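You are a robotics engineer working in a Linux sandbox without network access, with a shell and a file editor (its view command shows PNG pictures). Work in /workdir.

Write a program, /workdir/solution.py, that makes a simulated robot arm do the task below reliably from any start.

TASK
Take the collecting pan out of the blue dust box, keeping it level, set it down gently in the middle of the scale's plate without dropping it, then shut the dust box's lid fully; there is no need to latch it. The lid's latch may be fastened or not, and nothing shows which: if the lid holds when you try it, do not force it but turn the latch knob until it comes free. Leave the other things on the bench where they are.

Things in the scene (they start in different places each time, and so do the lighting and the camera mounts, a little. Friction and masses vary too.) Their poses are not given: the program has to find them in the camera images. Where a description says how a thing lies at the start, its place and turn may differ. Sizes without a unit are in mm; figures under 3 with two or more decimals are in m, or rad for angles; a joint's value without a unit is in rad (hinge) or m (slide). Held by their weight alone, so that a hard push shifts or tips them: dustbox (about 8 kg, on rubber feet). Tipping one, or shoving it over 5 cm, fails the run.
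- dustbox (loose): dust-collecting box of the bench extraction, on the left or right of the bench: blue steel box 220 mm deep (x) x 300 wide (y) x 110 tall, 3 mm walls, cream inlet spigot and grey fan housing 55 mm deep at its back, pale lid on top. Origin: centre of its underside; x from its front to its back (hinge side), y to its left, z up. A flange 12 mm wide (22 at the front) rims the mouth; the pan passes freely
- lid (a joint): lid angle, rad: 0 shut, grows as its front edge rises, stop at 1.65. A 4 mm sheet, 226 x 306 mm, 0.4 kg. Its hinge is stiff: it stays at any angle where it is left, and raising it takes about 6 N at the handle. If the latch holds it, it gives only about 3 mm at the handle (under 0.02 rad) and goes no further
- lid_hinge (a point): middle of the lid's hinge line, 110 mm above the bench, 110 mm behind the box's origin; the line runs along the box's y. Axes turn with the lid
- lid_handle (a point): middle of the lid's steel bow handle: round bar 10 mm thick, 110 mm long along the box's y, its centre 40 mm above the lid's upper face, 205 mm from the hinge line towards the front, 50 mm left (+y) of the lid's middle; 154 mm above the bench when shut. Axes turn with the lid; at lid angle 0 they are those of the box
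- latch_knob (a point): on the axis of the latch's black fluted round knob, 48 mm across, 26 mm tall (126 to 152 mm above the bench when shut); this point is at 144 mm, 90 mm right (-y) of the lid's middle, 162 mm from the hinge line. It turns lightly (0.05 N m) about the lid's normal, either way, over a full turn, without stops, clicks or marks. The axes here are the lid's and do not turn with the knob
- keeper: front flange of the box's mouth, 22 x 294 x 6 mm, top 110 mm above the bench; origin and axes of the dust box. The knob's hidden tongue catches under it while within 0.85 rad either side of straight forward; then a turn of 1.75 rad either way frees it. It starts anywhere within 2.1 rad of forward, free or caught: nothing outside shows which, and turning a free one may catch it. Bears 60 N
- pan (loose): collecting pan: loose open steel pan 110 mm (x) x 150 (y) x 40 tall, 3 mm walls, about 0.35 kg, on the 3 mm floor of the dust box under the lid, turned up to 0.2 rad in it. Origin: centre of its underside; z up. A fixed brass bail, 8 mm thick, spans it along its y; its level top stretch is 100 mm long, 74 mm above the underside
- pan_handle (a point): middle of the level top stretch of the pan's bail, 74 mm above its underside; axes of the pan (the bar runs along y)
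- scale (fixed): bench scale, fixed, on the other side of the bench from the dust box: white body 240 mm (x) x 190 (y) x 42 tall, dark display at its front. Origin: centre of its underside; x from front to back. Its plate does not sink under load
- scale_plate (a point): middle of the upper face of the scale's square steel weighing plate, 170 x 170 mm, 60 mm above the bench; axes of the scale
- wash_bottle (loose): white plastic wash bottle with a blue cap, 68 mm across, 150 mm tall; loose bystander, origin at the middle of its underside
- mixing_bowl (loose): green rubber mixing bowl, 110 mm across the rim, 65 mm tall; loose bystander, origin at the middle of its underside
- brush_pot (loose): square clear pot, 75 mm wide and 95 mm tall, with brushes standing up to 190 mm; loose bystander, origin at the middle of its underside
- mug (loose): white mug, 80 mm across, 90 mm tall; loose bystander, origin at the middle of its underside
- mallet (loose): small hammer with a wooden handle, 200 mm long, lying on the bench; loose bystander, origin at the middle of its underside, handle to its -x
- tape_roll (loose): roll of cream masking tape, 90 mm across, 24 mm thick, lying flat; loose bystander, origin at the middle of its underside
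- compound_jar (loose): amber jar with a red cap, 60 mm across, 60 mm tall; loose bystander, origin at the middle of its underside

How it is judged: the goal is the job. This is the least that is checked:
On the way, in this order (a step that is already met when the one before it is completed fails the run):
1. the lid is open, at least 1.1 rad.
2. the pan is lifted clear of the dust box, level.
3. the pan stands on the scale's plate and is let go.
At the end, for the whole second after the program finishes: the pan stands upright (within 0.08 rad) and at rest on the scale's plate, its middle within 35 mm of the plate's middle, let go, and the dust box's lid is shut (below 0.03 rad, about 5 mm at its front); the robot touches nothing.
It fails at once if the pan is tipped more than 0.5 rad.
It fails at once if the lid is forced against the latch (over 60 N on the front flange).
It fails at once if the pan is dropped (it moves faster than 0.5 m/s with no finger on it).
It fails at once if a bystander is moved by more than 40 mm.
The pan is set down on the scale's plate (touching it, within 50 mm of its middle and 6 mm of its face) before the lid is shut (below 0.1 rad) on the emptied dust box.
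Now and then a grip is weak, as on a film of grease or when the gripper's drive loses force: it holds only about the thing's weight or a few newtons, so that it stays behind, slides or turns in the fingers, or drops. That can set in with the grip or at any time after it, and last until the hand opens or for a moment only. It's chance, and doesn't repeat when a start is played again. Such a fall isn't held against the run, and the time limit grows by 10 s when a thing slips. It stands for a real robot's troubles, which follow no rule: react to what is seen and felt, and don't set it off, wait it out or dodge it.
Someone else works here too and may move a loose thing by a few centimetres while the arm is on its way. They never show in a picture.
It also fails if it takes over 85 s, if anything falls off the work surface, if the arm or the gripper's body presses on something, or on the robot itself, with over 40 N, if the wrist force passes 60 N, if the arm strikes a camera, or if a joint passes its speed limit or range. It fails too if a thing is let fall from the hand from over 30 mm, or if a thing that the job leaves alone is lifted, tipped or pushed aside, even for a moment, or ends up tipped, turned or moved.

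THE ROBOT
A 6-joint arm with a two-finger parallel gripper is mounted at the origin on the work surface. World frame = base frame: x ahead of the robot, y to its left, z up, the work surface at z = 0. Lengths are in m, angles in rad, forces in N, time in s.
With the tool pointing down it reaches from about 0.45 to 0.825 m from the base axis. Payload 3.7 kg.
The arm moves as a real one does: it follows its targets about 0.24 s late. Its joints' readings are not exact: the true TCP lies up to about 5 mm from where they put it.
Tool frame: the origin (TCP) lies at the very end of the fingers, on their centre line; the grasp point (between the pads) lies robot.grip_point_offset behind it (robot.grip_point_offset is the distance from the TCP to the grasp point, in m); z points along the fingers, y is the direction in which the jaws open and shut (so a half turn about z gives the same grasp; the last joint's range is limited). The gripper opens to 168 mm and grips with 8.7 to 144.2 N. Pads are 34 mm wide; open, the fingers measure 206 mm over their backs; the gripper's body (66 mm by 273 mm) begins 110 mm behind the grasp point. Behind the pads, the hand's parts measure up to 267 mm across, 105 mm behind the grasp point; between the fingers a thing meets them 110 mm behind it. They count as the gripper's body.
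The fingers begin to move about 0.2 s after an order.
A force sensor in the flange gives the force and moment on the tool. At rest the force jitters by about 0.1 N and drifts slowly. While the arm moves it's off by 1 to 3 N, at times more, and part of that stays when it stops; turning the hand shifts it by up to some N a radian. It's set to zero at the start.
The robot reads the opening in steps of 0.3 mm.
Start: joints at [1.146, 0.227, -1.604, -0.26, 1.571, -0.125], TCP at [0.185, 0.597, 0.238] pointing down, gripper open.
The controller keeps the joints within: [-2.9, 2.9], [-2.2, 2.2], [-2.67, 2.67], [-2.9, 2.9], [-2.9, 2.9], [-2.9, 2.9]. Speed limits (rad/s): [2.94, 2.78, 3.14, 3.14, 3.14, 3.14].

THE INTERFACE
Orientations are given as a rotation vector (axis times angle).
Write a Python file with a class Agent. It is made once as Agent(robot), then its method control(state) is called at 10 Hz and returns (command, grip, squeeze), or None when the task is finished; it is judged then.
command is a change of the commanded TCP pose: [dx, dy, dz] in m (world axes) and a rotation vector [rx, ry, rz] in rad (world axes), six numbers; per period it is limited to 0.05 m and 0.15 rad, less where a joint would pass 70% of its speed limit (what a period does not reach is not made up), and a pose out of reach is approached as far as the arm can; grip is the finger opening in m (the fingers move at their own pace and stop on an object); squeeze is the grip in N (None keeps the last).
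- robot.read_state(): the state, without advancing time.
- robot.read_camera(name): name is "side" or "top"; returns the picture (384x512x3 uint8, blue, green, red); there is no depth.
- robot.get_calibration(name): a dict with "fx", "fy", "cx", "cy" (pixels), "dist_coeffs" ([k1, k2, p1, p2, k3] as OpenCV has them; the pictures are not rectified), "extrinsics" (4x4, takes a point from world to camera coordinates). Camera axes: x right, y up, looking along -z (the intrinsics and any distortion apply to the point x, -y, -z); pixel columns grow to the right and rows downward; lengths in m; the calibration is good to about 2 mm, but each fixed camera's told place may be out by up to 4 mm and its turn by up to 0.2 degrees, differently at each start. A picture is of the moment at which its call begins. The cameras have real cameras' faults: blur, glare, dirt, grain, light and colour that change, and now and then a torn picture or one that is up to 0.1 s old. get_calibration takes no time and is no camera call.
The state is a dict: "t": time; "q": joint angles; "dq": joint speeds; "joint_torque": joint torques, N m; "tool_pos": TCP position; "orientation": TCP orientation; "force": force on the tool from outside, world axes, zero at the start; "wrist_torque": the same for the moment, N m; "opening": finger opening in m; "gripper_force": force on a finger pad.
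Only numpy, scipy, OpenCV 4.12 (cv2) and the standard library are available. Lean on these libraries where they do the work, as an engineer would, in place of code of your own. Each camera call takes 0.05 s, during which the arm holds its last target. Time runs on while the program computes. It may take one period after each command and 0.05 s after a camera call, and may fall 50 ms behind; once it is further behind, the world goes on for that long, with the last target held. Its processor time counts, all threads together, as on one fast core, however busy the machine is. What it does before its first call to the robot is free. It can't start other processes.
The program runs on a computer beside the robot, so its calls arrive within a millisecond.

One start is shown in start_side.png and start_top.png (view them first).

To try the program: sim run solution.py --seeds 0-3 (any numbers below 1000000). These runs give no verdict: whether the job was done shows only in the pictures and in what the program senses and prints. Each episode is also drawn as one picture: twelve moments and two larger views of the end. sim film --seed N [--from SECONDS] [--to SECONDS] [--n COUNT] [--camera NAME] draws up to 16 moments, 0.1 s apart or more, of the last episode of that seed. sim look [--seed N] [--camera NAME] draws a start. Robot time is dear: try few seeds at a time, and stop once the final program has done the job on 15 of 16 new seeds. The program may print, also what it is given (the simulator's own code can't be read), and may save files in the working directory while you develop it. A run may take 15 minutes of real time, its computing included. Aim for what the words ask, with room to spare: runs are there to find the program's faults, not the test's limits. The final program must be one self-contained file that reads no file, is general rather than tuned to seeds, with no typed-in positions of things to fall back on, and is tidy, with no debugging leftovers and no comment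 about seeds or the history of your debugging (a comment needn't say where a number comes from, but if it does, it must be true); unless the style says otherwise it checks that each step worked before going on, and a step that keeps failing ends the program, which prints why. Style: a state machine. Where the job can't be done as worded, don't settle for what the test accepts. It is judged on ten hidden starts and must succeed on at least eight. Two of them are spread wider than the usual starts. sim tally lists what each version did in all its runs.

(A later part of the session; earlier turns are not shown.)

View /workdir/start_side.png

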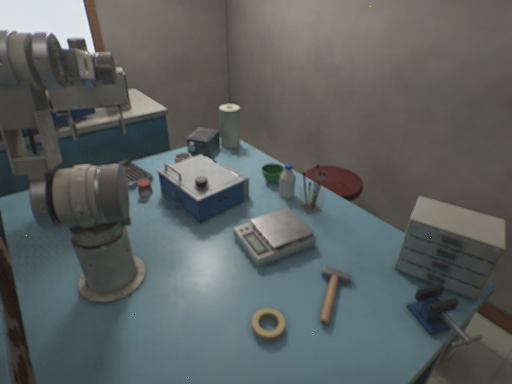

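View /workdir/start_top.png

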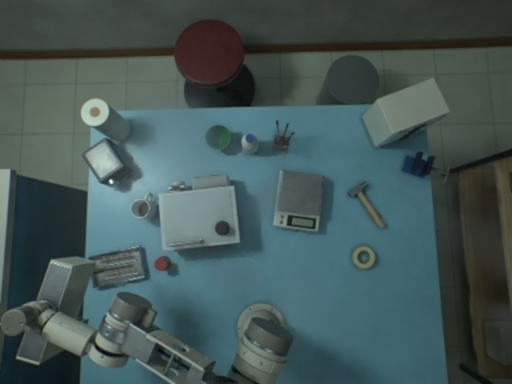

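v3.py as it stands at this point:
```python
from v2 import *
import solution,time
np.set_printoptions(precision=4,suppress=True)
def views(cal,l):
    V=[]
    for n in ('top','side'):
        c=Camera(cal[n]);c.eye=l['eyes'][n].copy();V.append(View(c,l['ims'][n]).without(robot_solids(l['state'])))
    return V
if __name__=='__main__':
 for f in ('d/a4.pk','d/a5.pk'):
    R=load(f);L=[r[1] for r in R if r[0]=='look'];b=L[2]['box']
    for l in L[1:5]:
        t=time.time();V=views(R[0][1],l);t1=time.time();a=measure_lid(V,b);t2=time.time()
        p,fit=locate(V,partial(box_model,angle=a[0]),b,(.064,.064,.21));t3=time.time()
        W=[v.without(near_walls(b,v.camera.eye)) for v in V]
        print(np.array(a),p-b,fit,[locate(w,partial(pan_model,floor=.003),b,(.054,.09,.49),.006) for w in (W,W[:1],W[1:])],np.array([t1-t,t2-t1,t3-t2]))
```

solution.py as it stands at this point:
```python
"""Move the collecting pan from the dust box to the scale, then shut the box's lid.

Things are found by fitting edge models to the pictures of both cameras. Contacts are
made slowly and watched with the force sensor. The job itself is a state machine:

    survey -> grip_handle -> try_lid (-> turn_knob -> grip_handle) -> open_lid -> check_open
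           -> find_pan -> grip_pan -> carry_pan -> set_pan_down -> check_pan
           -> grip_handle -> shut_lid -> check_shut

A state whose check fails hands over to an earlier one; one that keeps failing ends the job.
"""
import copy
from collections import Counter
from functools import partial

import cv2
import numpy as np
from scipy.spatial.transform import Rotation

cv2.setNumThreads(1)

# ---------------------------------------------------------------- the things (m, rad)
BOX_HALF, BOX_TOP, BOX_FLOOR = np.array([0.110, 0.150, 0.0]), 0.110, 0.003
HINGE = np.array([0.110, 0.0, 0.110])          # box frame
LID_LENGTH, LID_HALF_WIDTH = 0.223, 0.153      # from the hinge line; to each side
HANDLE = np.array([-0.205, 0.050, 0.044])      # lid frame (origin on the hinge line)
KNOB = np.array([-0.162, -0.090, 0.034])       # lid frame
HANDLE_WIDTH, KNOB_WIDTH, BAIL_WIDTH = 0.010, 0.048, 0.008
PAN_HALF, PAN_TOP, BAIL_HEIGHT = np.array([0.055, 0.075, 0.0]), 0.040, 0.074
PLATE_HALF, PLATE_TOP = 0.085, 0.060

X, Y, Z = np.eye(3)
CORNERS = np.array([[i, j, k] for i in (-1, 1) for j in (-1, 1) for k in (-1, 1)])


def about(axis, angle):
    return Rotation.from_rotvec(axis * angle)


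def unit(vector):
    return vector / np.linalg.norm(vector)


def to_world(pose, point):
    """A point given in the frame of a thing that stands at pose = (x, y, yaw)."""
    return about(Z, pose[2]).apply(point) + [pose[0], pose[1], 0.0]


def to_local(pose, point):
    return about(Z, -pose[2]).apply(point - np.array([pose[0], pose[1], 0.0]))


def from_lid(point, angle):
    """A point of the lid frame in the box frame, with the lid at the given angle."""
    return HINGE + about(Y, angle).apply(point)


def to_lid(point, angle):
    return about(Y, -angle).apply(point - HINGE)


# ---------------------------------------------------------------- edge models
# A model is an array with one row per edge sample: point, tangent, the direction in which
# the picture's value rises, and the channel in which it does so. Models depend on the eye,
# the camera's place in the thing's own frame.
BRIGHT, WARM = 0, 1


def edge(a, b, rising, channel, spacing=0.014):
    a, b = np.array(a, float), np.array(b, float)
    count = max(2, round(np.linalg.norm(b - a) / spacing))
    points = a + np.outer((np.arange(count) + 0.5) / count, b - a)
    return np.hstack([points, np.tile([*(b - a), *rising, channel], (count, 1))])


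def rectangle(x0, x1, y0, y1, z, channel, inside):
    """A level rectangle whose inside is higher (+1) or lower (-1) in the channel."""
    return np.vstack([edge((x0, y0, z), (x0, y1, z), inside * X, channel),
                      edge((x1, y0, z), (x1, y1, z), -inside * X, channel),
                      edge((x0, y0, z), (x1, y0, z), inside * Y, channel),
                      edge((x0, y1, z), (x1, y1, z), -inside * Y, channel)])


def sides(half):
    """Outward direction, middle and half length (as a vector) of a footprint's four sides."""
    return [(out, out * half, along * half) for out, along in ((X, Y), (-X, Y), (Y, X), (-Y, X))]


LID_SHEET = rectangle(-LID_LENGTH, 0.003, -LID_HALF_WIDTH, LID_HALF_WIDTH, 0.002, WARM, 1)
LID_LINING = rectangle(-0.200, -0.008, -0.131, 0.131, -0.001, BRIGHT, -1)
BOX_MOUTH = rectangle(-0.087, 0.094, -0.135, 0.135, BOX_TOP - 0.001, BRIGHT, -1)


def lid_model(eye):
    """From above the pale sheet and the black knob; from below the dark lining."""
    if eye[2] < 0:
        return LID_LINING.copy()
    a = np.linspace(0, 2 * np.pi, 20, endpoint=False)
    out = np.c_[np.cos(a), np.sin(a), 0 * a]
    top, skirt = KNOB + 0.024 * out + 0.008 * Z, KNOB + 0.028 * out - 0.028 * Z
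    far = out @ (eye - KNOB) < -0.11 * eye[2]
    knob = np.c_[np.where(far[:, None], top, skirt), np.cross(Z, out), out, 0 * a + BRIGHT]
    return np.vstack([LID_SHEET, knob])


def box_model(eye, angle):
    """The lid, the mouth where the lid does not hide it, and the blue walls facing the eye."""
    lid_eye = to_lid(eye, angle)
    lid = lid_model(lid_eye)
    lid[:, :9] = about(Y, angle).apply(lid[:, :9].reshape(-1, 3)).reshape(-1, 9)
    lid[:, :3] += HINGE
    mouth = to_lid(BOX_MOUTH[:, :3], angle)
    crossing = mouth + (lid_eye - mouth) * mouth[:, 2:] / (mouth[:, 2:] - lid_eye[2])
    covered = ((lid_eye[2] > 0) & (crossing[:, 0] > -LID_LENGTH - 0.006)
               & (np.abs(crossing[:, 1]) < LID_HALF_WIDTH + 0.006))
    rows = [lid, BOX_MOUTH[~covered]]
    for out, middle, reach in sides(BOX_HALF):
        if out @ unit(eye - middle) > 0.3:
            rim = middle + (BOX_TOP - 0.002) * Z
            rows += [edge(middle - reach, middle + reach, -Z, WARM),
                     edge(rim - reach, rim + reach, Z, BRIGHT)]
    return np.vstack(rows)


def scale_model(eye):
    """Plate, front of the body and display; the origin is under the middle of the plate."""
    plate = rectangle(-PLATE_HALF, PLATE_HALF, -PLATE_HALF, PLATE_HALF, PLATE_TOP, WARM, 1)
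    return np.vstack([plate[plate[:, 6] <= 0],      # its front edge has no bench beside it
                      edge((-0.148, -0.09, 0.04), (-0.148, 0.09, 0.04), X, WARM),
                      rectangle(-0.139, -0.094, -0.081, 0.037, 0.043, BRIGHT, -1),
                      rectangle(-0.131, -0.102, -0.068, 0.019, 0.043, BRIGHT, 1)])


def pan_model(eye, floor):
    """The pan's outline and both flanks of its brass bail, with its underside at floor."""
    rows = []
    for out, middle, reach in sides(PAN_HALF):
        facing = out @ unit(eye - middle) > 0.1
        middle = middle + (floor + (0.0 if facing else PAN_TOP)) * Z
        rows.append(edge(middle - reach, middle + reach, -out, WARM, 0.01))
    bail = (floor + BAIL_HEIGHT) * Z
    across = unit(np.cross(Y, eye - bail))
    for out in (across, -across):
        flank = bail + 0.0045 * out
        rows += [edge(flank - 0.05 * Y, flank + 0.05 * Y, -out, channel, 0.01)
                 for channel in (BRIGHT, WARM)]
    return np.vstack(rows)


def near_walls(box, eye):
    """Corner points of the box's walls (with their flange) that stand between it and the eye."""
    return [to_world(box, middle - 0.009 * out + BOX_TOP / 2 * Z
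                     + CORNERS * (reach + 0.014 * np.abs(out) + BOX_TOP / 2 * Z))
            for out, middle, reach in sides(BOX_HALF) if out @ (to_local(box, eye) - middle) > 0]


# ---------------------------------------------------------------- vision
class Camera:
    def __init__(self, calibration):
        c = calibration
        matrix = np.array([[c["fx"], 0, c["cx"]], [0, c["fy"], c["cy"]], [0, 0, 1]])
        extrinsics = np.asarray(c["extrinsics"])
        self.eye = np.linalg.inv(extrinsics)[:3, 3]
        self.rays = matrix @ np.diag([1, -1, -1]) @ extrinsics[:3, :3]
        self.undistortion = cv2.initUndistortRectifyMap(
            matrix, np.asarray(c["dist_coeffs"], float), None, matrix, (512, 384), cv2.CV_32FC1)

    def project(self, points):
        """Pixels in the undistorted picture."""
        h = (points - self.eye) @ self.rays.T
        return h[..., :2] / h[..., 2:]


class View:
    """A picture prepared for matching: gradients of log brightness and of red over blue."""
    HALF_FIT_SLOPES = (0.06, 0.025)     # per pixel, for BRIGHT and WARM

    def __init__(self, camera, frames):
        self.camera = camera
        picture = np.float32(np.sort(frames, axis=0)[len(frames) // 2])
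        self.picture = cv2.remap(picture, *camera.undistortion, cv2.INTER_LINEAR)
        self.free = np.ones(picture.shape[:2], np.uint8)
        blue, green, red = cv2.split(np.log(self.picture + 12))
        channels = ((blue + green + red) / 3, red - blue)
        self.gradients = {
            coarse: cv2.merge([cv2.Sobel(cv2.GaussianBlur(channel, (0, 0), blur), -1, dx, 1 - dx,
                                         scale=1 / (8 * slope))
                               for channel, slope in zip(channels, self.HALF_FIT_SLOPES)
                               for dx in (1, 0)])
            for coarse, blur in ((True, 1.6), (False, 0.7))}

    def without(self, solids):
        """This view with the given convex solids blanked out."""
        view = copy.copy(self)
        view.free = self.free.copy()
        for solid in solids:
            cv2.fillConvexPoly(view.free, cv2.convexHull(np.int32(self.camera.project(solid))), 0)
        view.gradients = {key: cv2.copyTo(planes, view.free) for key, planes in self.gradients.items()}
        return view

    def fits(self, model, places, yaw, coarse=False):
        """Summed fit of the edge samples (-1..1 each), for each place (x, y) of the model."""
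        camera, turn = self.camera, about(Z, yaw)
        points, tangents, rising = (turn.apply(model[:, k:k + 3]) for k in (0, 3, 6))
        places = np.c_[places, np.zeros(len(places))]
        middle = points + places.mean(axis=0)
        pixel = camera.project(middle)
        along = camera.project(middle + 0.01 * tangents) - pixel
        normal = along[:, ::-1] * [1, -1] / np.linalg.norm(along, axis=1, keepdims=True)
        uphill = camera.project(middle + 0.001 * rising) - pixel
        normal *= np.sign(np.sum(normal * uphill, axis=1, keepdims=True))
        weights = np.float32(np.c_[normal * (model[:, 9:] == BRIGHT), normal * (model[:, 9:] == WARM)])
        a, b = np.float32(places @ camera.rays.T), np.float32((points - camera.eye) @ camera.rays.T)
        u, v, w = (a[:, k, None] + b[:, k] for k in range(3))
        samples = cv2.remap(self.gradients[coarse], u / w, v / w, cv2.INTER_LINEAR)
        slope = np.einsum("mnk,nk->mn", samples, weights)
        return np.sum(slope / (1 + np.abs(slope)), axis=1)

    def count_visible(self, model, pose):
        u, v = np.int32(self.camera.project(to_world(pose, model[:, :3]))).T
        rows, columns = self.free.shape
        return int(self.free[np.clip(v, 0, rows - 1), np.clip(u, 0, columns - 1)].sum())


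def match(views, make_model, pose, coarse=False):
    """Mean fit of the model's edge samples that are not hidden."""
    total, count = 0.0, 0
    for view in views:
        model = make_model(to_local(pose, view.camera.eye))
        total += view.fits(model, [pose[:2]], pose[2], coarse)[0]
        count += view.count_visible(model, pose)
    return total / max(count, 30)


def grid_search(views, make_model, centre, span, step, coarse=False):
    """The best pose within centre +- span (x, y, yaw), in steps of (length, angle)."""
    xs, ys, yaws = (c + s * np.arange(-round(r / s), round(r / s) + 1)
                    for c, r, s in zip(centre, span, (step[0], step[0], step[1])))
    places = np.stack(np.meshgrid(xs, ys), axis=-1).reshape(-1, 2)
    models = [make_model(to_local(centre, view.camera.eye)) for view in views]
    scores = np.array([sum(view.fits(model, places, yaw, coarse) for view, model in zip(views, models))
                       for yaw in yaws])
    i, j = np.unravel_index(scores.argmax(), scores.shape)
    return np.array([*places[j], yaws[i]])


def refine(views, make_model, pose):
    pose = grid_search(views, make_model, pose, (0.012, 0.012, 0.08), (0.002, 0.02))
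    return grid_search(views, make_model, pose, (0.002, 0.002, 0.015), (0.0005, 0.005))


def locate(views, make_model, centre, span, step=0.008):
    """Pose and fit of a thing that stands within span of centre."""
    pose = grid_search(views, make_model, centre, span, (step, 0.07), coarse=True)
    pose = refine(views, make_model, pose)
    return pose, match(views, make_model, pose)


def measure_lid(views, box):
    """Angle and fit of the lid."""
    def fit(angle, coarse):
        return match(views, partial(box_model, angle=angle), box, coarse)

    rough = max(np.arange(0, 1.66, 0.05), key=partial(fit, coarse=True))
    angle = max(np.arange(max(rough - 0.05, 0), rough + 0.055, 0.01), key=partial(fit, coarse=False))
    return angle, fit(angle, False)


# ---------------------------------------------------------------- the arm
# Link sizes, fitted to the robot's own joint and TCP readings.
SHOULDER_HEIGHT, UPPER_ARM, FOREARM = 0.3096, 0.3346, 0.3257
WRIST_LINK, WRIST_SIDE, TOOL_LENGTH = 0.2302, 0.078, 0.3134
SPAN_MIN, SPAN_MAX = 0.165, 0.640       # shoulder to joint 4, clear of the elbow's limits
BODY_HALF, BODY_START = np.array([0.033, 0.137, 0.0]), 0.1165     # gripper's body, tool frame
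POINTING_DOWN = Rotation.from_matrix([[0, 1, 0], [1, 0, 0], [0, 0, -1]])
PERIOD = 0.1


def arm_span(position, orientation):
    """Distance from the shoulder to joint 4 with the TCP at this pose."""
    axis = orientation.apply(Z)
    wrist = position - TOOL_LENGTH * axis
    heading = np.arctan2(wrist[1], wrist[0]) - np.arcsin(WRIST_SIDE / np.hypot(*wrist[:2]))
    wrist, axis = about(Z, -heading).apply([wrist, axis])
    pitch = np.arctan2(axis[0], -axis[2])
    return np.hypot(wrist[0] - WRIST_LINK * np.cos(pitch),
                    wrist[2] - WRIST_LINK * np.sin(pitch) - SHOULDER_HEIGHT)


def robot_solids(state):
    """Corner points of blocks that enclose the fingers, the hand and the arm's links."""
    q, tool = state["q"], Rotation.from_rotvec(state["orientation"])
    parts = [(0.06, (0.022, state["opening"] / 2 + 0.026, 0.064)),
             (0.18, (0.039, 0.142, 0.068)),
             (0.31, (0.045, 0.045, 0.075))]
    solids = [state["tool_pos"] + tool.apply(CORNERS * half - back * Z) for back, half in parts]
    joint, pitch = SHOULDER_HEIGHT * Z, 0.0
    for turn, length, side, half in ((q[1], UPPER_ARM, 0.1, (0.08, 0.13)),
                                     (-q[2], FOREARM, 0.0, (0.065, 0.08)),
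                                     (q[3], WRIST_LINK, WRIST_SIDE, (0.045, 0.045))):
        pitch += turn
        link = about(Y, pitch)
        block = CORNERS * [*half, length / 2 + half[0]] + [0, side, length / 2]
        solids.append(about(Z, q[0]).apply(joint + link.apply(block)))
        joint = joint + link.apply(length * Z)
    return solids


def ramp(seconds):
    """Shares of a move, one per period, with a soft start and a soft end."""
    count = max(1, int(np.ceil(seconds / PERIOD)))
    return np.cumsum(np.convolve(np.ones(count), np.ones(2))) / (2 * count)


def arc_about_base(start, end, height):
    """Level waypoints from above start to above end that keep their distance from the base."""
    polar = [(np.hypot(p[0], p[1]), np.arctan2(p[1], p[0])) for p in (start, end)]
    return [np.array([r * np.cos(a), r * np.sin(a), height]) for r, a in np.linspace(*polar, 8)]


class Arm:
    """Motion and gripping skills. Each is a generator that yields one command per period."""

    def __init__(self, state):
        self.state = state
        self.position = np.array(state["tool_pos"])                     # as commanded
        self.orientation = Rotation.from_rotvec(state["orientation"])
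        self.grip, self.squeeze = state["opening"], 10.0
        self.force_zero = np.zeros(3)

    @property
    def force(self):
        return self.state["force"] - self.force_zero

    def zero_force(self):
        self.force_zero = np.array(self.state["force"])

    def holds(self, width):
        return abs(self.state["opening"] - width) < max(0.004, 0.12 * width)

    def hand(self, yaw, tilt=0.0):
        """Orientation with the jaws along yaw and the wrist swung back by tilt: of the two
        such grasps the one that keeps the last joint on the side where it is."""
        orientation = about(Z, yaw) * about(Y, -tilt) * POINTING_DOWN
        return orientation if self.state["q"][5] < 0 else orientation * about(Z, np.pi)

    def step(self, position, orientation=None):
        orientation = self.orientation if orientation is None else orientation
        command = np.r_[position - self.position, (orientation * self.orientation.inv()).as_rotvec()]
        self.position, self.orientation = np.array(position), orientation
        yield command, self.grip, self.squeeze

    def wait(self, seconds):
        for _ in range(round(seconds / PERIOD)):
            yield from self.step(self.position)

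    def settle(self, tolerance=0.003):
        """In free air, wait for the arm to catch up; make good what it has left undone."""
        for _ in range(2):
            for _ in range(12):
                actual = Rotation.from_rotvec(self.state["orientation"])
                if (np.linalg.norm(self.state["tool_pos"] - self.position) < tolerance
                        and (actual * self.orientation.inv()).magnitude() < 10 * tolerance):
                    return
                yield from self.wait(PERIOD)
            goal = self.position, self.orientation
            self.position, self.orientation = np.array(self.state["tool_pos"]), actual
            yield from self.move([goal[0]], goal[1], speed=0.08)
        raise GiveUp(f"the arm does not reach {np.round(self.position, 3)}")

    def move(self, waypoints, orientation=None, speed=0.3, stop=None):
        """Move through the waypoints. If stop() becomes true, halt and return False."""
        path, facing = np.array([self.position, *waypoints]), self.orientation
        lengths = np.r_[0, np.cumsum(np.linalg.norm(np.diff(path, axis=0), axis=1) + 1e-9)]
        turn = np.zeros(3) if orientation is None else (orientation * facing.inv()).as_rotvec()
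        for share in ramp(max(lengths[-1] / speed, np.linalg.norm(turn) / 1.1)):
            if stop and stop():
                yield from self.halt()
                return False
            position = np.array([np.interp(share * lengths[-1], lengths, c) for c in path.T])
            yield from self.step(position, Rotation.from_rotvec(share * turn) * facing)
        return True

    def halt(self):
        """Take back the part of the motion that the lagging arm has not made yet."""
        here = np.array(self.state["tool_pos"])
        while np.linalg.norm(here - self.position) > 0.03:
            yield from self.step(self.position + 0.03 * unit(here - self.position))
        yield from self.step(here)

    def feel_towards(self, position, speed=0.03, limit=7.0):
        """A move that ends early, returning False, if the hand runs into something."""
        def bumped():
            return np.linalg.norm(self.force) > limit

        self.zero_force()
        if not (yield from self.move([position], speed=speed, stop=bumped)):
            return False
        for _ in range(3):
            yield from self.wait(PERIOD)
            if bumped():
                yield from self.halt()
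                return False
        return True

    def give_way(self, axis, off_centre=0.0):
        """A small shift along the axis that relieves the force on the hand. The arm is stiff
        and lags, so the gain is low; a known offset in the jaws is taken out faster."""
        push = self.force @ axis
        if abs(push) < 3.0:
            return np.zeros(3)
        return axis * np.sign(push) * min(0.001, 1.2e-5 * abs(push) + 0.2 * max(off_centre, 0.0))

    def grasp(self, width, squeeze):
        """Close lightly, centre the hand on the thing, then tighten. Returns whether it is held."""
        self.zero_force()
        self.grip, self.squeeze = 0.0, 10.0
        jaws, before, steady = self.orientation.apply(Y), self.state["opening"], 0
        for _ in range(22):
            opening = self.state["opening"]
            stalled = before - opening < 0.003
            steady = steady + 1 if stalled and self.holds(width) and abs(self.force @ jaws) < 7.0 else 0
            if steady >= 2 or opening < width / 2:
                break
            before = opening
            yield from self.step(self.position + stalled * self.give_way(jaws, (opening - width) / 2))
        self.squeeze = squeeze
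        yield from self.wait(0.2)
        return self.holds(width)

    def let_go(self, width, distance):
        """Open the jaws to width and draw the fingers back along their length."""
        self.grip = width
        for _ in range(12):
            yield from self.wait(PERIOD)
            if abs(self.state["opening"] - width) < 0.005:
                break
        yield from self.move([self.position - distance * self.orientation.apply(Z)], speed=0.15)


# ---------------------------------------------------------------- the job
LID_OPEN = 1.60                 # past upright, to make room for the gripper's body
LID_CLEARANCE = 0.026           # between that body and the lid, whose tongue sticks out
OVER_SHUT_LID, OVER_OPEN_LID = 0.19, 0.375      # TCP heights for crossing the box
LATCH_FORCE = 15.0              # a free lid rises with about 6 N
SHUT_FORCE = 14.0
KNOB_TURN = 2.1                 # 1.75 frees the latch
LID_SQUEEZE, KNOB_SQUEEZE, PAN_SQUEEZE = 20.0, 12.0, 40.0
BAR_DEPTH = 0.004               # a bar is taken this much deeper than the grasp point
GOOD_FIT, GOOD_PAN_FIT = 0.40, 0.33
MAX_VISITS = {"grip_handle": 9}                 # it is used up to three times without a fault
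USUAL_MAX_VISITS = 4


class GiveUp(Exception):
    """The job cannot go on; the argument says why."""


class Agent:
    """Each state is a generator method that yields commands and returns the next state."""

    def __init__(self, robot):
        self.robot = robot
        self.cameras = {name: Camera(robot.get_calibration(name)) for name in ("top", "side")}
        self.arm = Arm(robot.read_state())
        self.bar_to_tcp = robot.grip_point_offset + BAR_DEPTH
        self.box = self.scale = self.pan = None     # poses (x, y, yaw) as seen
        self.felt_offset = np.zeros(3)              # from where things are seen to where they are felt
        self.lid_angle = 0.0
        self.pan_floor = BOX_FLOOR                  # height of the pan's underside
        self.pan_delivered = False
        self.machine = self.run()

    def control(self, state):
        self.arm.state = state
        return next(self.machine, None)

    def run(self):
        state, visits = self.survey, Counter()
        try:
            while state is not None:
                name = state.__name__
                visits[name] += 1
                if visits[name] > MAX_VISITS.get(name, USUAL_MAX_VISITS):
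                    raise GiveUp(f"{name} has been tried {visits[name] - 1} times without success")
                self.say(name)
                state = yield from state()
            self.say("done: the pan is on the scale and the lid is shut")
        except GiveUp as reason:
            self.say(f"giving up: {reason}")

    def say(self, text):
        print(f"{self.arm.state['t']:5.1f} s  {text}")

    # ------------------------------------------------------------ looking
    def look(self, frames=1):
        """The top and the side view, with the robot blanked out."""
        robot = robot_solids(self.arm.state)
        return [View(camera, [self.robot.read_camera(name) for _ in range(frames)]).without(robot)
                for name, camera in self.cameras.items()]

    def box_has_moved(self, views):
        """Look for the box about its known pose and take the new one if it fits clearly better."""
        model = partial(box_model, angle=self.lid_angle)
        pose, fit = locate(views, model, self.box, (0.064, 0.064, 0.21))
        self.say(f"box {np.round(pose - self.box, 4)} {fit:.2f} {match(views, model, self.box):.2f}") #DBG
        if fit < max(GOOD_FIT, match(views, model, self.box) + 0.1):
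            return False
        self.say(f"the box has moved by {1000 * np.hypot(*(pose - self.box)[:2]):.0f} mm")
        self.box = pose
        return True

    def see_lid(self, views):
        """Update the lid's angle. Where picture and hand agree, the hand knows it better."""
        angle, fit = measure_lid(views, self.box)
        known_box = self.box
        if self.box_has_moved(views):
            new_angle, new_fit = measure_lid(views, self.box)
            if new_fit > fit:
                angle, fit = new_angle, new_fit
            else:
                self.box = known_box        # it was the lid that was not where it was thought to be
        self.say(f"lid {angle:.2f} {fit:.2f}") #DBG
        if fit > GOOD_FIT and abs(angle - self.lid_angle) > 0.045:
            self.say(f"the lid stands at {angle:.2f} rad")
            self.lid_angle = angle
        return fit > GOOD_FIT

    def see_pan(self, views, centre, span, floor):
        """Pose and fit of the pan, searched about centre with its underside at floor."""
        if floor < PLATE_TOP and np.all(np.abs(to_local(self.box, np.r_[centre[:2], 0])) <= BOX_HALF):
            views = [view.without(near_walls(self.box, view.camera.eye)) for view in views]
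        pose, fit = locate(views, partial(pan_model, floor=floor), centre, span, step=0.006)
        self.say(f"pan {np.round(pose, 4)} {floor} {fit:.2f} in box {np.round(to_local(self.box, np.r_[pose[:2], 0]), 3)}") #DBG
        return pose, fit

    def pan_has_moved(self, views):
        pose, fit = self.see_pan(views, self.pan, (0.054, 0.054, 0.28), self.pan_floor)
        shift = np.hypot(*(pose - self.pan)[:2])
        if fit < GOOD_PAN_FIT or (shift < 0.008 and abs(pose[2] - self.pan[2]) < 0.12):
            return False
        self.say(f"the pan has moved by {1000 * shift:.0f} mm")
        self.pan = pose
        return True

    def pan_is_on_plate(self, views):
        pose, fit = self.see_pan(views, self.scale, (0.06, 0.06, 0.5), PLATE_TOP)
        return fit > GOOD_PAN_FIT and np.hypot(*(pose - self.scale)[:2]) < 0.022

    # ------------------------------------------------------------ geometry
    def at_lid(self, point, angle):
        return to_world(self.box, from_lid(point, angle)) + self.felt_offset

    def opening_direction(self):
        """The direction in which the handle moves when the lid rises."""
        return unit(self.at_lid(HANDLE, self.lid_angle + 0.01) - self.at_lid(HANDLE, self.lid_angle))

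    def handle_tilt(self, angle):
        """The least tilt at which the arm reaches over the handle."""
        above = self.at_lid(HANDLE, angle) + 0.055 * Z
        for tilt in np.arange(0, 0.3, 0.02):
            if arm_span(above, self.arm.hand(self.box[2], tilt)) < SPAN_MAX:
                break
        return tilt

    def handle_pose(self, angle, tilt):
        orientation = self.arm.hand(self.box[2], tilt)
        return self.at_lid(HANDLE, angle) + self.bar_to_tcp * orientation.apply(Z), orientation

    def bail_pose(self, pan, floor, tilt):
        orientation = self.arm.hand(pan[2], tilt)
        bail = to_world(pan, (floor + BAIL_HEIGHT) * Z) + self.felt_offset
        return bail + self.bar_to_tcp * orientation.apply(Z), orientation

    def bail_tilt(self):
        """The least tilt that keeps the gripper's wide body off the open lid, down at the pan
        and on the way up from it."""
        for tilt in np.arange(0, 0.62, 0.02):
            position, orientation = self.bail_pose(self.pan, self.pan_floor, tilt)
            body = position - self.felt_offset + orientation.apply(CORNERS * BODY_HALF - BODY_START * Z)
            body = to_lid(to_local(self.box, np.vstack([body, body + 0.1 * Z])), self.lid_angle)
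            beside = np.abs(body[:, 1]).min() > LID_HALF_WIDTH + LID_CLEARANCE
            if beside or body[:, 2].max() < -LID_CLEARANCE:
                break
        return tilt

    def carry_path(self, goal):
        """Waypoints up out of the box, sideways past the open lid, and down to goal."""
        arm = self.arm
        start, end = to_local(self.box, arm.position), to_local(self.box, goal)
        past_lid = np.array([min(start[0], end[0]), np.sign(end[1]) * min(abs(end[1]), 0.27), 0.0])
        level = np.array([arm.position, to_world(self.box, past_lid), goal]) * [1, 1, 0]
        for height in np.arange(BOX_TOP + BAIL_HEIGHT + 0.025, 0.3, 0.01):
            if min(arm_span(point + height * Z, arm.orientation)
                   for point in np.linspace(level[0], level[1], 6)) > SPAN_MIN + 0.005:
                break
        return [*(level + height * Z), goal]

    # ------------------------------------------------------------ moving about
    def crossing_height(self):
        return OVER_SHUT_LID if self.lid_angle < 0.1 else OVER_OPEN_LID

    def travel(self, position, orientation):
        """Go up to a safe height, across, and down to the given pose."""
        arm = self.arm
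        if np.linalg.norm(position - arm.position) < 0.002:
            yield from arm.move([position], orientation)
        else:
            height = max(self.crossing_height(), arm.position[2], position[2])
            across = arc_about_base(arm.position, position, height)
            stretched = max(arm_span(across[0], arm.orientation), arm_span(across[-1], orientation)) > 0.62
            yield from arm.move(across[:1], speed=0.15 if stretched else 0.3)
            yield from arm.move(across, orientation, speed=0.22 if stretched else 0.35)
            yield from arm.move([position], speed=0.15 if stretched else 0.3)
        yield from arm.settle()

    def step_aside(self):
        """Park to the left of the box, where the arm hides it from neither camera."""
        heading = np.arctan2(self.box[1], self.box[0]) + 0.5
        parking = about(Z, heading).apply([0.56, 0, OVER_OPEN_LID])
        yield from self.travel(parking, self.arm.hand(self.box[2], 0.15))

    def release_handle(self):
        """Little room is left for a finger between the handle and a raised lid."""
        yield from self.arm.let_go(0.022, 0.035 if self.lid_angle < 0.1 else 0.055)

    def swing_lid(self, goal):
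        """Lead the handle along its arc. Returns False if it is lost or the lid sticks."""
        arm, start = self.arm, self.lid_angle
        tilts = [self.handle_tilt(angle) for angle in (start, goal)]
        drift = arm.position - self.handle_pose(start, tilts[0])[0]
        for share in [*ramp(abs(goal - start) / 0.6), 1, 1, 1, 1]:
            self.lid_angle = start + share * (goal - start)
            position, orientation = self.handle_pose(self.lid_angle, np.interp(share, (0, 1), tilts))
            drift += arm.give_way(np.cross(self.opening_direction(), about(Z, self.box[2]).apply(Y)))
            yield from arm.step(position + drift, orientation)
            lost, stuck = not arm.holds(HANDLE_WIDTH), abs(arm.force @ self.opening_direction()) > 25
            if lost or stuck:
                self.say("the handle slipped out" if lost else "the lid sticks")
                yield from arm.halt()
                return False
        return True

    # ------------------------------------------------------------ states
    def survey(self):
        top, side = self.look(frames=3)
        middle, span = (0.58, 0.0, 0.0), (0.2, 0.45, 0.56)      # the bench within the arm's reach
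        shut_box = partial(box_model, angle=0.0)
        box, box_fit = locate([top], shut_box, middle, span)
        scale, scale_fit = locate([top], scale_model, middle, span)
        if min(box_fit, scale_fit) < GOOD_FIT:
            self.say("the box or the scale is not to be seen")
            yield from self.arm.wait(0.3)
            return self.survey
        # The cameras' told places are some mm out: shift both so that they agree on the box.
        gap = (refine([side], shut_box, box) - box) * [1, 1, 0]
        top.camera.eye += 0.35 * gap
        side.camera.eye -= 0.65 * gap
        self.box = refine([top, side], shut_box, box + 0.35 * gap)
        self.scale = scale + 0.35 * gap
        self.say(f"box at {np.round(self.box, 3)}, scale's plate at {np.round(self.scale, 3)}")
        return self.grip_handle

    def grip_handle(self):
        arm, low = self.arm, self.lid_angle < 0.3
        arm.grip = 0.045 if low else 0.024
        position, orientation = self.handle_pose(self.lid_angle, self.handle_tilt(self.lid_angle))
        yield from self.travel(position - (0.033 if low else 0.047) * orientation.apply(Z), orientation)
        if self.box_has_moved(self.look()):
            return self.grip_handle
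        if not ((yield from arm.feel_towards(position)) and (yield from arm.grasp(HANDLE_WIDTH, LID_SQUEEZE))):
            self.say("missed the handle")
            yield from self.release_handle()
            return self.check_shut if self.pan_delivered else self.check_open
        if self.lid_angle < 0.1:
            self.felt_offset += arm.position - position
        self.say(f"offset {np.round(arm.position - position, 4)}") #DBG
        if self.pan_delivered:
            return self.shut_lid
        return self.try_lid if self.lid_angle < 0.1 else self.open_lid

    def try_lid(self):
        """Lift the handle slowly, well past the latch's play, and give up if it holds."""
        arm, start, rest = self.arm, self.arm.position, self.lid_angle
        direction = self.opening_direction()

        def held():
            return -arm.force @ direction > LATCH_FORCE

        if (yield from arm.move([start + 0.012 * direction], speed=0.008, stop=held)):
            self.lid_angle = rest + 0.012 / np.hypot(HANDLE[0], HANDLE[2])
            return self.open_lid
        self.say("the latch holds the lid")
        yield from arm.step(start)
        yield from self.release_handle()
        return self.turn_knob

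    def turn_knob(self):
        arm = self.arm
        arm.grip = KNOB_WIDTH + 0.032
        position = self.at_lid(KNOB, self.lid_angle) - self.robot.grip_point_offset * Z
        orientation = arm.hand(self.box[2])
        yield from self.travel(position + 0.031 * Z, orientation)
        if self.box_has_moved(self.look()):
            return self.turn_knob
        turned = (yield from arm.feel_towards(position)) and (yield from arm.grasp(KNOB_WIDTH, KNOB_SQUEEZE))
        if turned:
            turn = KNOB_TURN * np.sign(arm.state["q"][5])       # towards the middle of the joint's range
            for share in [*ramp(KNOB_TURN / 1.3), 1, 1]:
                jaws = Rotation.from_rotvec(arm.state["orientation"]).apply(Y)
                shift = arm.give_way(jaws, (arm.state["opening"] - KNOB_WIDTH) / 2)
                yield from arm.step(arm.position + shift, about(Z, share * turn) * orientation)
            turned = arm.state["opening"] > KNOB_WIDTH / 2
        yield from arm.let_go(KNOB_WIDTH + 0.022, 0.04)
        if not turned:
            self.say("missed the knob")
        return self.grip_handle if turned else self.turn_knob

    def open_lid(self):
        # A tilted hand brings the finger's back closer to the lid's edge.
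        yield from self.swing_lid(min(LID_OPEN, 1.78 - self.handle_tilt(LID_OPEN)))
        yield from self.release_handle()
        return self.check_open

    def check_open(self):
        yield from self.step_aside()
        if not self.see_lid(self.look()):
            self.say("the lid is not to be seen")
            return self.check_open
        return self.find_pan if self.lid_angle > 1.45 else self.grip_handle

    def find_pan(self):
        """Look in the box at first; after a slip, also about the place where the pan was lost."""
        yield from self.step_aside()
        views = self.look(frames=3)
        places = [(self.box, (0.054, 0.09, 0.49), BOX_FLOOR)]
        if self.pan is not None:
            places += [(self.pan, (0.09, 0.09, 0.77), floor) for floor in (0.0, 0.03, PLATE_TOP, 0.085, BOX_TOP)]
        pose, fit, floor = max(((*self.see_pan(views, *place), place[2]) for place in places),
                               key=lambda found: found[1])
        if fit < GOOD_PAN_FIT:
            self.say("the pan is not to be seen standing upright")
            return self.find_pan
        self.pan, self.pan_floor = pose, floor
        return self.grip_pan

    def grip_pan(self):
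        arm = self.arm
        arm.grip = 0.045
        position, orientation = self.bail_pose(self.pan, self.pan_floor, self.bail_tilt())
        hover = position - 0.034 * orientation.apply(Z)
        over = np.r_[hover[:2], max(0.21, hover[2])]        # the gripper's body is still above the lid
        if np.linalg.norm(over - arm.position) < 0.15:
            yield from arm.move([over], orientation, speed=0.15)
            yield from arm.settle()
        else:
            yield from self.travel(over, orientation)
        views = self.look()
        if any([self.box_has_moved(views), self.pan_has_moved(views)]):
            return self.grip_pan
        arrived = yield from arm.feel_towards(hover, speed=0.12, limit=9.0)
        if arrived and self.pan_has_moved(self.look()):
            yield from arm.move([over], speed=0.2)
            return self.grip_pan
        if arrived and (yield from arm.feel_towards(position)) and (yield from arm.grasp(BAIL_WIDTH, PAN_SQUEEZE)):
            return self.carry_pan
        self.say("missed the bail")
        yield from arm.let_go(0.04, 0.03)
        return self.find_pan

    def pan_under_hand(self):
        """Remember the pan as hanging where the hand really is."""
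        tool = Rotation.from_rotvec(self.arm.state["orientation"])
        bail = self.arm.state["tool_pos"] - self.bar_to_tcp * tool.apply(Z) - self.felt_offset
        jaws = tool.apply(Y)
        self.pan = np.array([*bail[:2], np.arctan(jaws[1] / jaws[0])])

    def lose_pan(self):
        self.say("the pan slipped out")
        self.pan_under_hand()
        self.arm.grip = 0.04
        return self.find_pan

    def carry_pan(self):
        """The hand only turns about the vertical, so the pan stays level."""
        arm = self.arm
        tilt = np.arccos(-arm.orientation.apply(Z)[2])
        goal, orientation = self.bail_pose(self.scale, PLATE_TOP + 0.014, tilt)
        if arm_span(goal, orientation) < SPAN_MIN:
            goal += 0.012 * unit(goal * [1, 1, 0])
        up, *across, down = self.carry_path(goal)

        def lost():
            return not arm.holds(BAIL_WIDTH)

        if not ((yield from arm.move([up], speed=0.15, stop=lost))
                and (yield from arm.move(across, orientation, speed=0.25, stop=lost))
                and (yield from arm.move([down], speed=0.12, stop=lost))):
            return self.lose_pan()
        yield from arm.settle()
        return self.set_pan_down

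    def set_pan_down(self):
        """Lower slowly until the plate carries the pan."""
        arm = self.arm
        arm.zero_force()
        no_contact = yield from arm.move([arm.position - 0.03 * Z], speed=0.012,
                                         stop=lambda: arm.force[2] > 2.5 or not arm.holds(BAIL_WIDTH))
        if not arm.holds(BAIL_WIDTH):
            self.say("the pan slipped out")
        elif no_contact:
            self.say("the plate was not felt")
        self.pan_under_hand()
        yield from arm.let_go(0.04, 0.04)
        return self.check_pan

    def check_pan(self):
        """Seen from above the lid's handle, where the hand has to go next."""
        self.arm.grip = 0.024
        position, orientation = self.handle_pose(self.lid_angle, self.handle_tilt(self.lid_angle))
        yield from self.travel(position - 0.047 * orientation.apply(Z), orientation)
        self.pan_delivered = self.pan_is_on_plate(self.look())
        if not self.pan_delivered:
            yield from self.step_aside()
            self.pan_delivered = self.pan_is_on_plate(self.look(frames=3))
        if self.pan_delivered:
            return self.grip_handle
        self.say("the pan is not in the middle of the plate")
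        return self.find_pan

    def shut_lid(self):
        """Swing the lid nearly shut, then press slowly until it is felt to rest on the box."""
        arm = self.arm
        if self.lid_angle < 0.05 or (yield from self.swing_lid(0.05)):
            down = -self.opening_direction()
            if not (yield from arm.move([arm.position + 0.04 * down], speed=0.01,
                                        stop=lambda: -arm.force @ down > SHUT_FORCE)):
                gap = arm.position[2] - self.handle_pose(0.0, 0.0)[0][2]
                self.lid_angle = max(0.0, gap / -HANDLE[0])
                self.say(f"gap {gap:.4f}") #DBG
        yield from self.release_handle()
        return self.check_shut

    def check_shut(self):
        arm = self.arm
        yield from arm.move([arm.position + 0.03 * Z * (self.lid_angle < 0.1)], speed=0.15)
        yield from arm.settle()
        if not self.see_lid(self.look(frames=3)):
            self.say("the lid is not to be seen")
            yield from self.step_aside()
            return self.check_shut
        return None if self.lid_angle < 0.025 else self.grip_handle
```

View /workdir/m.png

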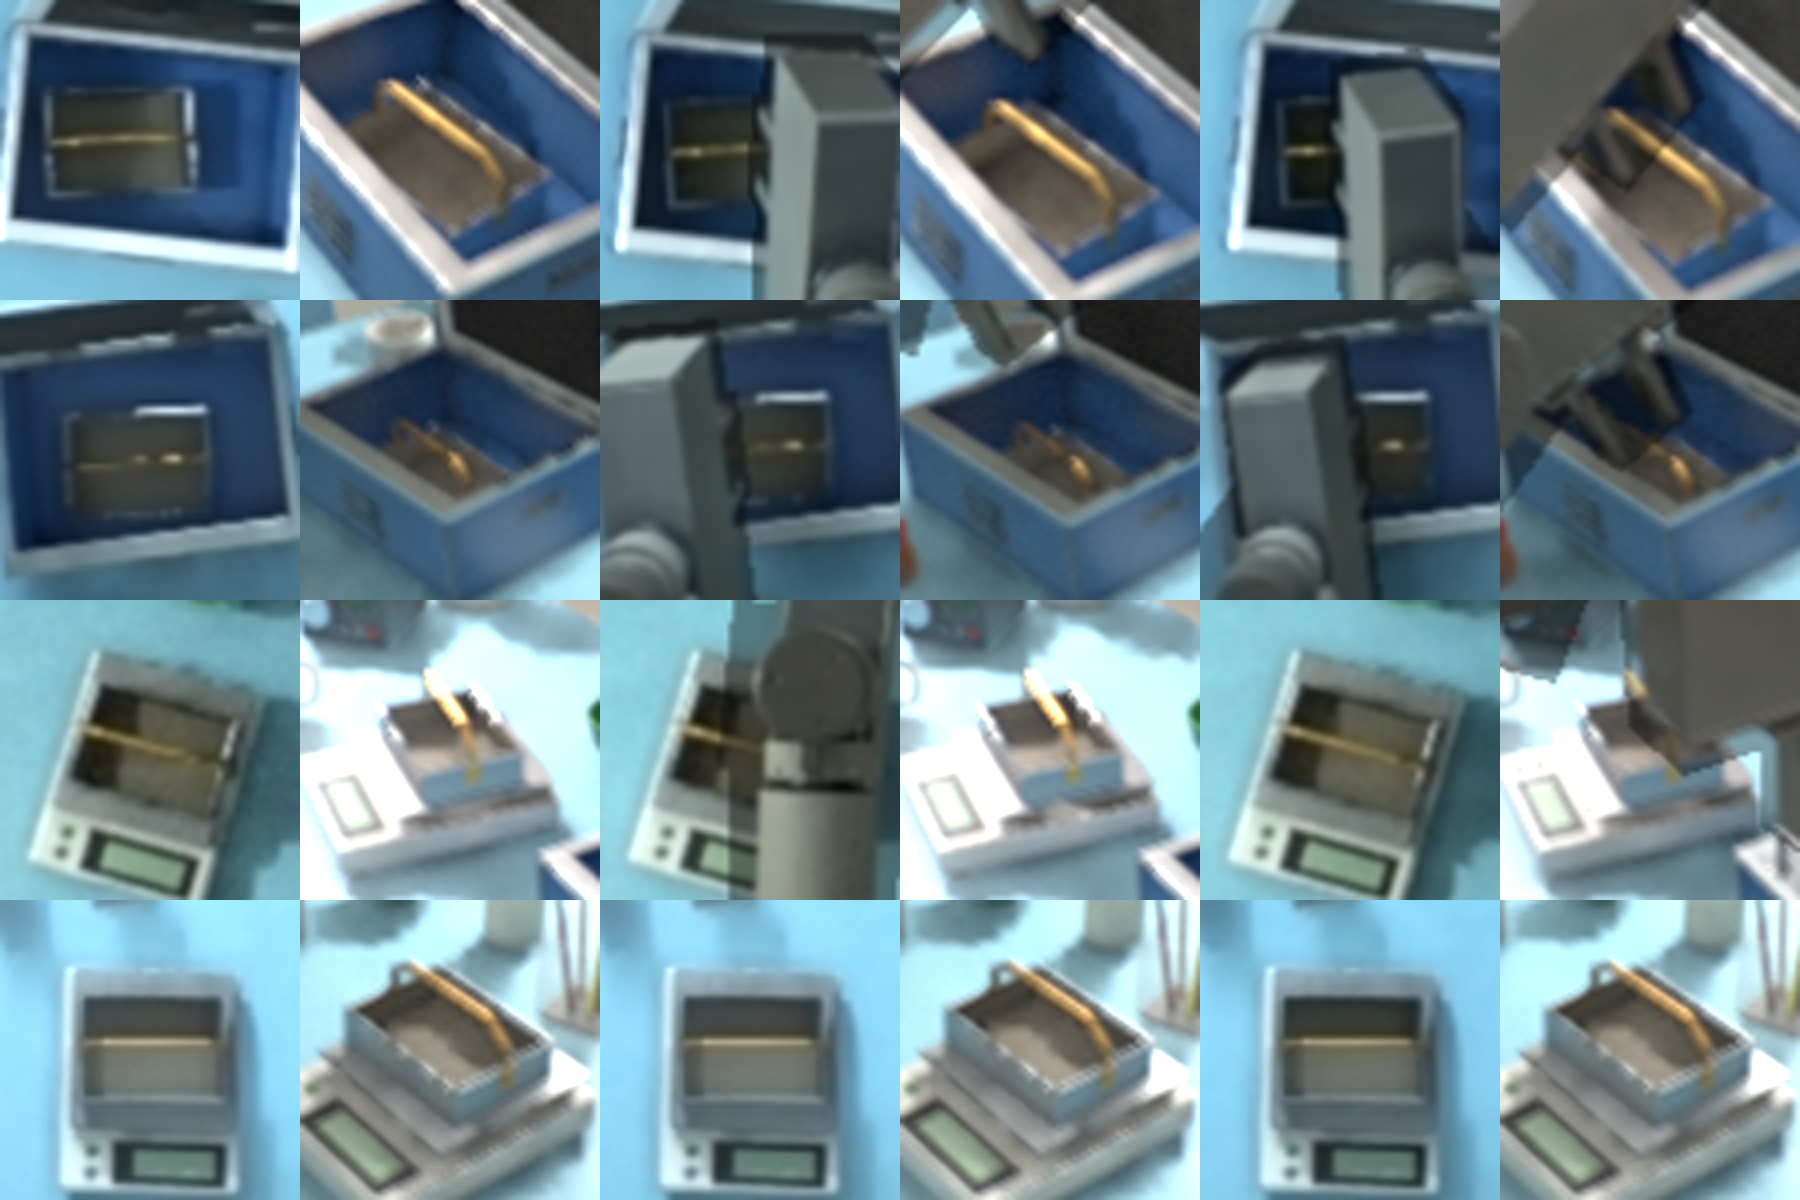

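```bash
cd /workdir; for f in 12834 8319 25304; do cp d/r$f.pk d/b$f.pk; done; python3 - <<'E'
s=open('solution.py').read()
a=s.index("def pan_model");b=s.index("def near_walls")
s=s[:a]+'''def pan_model(eye, floor):
    """The pan's brownish inside and both flanks of its brass bail, with its underside at floor."""
    rim, top = floor + PAN_TOP, floor + BAIL_HEIGHT
    rows = [rectangle(-0.053, 0.053, -0.073, 0.073, rim, WARM, 1, spacing=0.008)]
    bail = np.array([[0, -0.076, rim], [0, -0.05, top], [0, 0.05, top], [0, 0.076, rim]])
    for a, b in zip(bail, bail[1:]):
        across = unit(np.cross(b - a, eye - a))
        for out in (across, -across):
            flank = a + 0.0045 * out, b + 0.0045 * out
            rows.append(edge(*flank, -out, WARM, spacing=0.01))
            if a[2] == b[2]:
                rows.append(edge(*flank, -out, BRIGHT, spacing=0.016))
    return np.vstack(rows)


'''+s[b:]
a=s.index("def rectangle");b=s.index("def sides")
s=s[:a]+'''def rectangle(x0, x1, y0, y1, z, channel, inside, spacing=0.014):
    """A level rectangle whose inside is higher (+1) or lower (-1) in the channel."""
    return np.vstack([edge((x0, y0, z), (x0, y1, z), inside * X, channel, spacing),
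                      edge((x1, y0, z), (x1, y1, z), -inside * X, channel, spacing),
                      edge((x0, y0, z), (x1, y0, z), inside * Y, channel, spacing),
                      edge((x0, y1, z), (x1, y1, z), -inside * Y, channel, spacing)])


'''+s[b:]
s=s.replace("PAN_HALF, PAN_TOP, BAIL_HEIGHT = np.array([0.055, 0.075, 0.0]), 0.040, 0.074","PAN_TOP, BAIL_HEIGHT = 0.040, 0.074")
s=s.replace("        self.free = np.ones(picture.shape[:2], np.uint8)\n","")
a=s.index("    def without");b=s.index("        camera, turn = self.camera")
s=s[:a]+'''    def without(self, solids):
        """This view with the given convex solids blanked out (as NaN)."""
        hidden = np.zeros(self.picture.shape[:2], np.uint8)
        for solid in solids:
            cv2.fillConvexPoly(hidden, cv2.convexHull(np.int32(self.camera.project(solid))), 1)
        view = copy.copy(self)
        view.gradients = {key: np.where(hidden[..., None], np.float32("nan"), planes)
                          for key, planes in self.gradients.items()}
        return view

    def fits(self, model, places, yaw, coarse):
        """The fit (-1..1) of each edge sample, for each place (x, y) of the model."""
'''+s[b:]
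a=s.index("        return np.sum(slope / (1");b=s.index("def grid_search")
s=s[:a]+'''        return slope / (1 + np.abs(slope))


def mean_fit(views, models, places, yaw, coarse):
    """Mean over the samples that are not hidden, marked down if those are few."""
    fits = np.hstack([view.fits(model, places, yaw, coarse) for view, model in zip(views, models)])
    return np.nansum(fits, axis=1) / (np.isfinite(fits).sum(axis=1) + 10)


def match(views, make_model, pose, coarse=False):
    models = [make_model(to_local(pose, view.camera.eye)) for view in views]
    return mean_fit(views, models, [pose[:2]], pose[2], coarse)[0]


'''+s[b:]
s=s.replace('''np.array([sum(view.fits(model, places, yaw, coarse) for view, model in zip(views, models))
                       for yaw in yaws])''','''np.array([mean_fit(views, models, places, yaw, coarse) for yaw in yaws])''')
open('solution.py','w').write(s)
E
cat > v5.py <<'E'
from v3 import *
import sys
for f in sys.argv[1:]:
    R=load(f);L=[r[1] for r in R if r[0]=='look'];print(f)
    for l in L[1:]:
        V=views(R[0][1],l);b=l['box']
        W=[v.without(near_walls(b,v.camera.eye)) for v in V]
        p,fit=locate(W,partial(pan_model,floor=.003),b,(.054,.09,.49),.006)
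        q,fq=locate(V,partial(pan_model,floor=.06),l['scale'],(.06,.06,.5),.006)
        a=measure_lid(V,b);bb,fb=locate(V,partial(box_model,angle=a[0]),b,(.064,.064,.21))
        print('%.1f'%l['state']['t'],p,'%.2f |'%fit,q-l['scale'],'%.2f |'%fq,np.array(a),bb-b,'%.2f'%fb)
    sp=[arm_span(r[1]['tool_pos'],Rotation.from_rotvec(r[1]['orientation'])) for r in R if r[0]=='step'];print('span',min(sp),max(sp))
E
python3 v5.py d/b*.pk; python3 - <<'E'
from solution import *
for r,az,yaw in ((.47,.2,0),(.47,.2,.2),(.47,-.2,-.2),(.49,.2,0),(.5,.2,.1),(.47,.5,0),(.47,-.5,0),(.51,.2,.2)):
    o=[]
    for lean in (-.5,-.35,-.2,0,.2,.35,.5):
        R=about(Z,yaw)*about(Y,-.44)*about(X,lean)*POINTING_DOWN
        o.append(arm_span(np.array([r*np.cos(az)+.005,r*np.sin(az),.077])+.0155*R.apply(Z),R))
    print(r,az,yaw,np.round(o,3))
E
```

```text
d/b12834.pk
4.6 [ 0.4088 -0.3776  0.37  ] 0.17 | [ 0.0185  0.009  -0.005 ] 0.18 | [0.     0.6341] [0.    0.    0.005] 0.64
15.1 [ 0.4858 -0.2586  0.035 ] 0.65 | [-0.029 -0.057  0.145] 0.11 | [1.61   0.7653] [ 0.0015  0.001  -0.005 ] 0.77
15.4 [ 0.4858 -0.2586  0.035 ] 0.65 | [ 0.002 -0.06  -0.495] 0.10 | [1.61  0.765] [ 0.0015  0.001  -0.005 ] 0.77
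17.8 [ 0.4853 -0.2571  0.065 ] 0.66 | [ 0.0315 -0.036   0.205 ] 0.16 | [1.61   0.7416] [ 0.001   0.0005 -0.005 ] 0.75
18.3 [ 0.4853 -0.2571  0.065 ] 0.66 | [ 0.032  -0.0355  0.205 ] 0.17 | [1.61   0.7436] [ 0.001   0.0005 -0.005 ] 0.75
19.9 [ 0.4838 -0.2666  0.07  ] 0.66 | [ 0.02    0.0095 -0.025 ] 0.17 | [1.61   0.7321] [ 0.001   0.0005 -0.005 ] 0.74
21.1 [ 0.4858 -0.2551  0.095 ] 0.66 | [ 0.033  -0.0435  0.235 ] 0.16 | [1.61  0.742] [ 0.001   0.0005 -0.005 ] 0.75
21.6 [ 0.4853 -0.2571  0.065 ] 0.66 | [ 0.031  -0.0385  0.205 ] 0.15 | [1.61   0.7424] [ 0.001   0.0005 -0.005 ] 0.75
23.1 [ 0.4903 -0.2676 -0.05  ] 0.67 | [0.018  0.0075 0.005 ] 0.18 | [1.61   0.7315] [ 0.001   0.0005 -0.005 ] 0.74
span 0.1988300604910663 0.587301564643804
d/b25304.pk
4.5 [ 0.5192 -0.3187  0.485 ] 0.20 | [ 0.016  -0.0375 -0.025 ] 0.19 | [0.   0.65] [ 0.     -0.0005  0.    ] 0.65
10.9 [ 0.5276 -0.1338 -0.56  ] 0.08 | [ 0.01   -0.0325 -0.105 ] 0.20 | [0.     0.6445] [-0.0005  0.0005  0.005 ] 0.65
19.1 [ 0.5206 -0.3167  0.48  ] 0.20 | [ 0.0235 -0.0345 -0.22  ] 0.18 | [0.     0.6534] [0. 0. 0.] 0.65
29.6 [ 0.5686 -0.2112 -0.075 ] 0.62 | [-0.0105 -0.067  -0.015 ] 0.22 | [1.61   0.7653] [0.0005 0.0005 0.    ] 0.77
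29.9 [ 0.5681 -0.2137 -0.08  ] 0.63 | [-0.01  -0.067  0.   ] 0.22 | [1.61   0.7668] [ 0.0005  0.001  -0.005 ] 0.77
32.4 [ 0.5756 -0.2092 -0.125 ] 0.64 | [ 0.0195 -0.0385  0.11  ] 0.18 | [1.6   0.754] [0.0005 0.001  0.005 ] 0.76
33.9 [ 0.5681 -0.2097 -0.045 ] 0.66 | [ 0.0135 -0.036   0.    ] 0.21 | [1.6    0.7286] [0.0005 0.     0.    ] 0.73
47.4 [ 0.5161 -0.1648 -0.19  ] 0.44 | [-0.0075 -0.0115  0.08  ] 0.51 | [1.6    0.7448] [0.0005 0.0005 0.    ] 0.75
49.8 [ 0.5116 -0.1323 -0.355 ] 0.20 | [-0.008  -0.0135  0.06  ] 0.53 | [1.61   0.7633] [ 0.0005  0.001  -0.005 ] 0.76
52.6 [ 0.5151 -0.1643 -0.11  ] 0.40 | [-0.0075 -0.011   0.08  ] 0.50 | [1.61   0.7447] [0.0005 0.0005 0.    ] 0.75
62.0 [ 0.5116 -0.3042  0.485 ] 0.21 | [-0.0055 -0.0075  0.105 ] 0.49 | [0.     0.6411] [-0.0005  0.0005  0.01  ] 0.64
span 0.2164506487174722 0.6389966467248117
d/b8319.pk
3.2 [0.3829 0.1803 0.145 ] 0.18 | [-0.002  -0.0245  0.045 ] 0.13 | [0.     0.6425] [ 0.0005 -0.0005 -0.005 ] 0.64
14.0 [0.4249 0.2698 0.055 ] 0.62 | [-0.001 -0.024  0.025] 0.12 | [1.6    0.6683] [ 0.0005 -0.003   0.    ] 0.68
14.3 [0.4249 0.2693 0.065 ] 0.63 | [-0.0015 -0.0245  0.025 ] 0.13 | [1.6    0.6688] [ 0.0005 -0.003   0.    ] 0.68
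16.8 [0.4254 0.2713 0.045 ] 0.62 | [-0.0025 -0.024   0.035 ] 0.13 | [1.6    0.6418] [ 0.     -0.0035  0.    ] 0.66
18.4 [0.4244 0.2718 0.06  ] 0.62 | [-0.0015 -0.0235  0.035 ] 0.13 | [1.6   0.622] [-0.0005 -0.004   0.    ] 0.65
31.0 [0.3839 0.1993 0.335 ] 0.43 | [-0.0025 -0.004  -0.02  ] 0.50 | [1.6  0.64] [-0.0005 -0.0045  0.    ] 0.66
31.3 [0.3839 0.1993 0.335 ] 0.43 | [-0.0025 -0.004  -0.02  ] 0.50 | [1.61   0.6385] [-0.0005 -0.0045  0.    ] 0.66
40.9 [0.3844 0.1763 0.115 ] 0.18 | [-0.004 -0.005 -0.005] 0.50 | [0.    0.645] [-0.001  -0.0005 -0.005 ] 0.65
span 0.17836329859581215 0.575911147790972
0.47 0.2 0 [0.197 0.178 0.163 0.148 0.137 0.133 0.133]
0.47 0.2 0.2 [0.182 0.168 0.155 0.143 0.137 0.141 0.154]
0.47 -0.2 -0.2 [0.182 0.168 0.155 0.143 0.137 0.14  0.153]
0.49 0.2 0 [0.216 0.197 0.182 0.166 0.157 0.153 0.154]
0.5 0.2 0.1 [0.216 0.2   0.187 0.173 0.166 0.166 0.172]
0.47 0.5 0 [0.243 0.208 0.181 0.157 0.143 0.139 0.138]
0.47 -0.5 0 [0.176 0.154 0.141 0.142 0.172 0.211 0.26 ]
0.51 0.2 0.2 [0.219 0.204 0.192 0.181 0.178 0.182 0.193]
```

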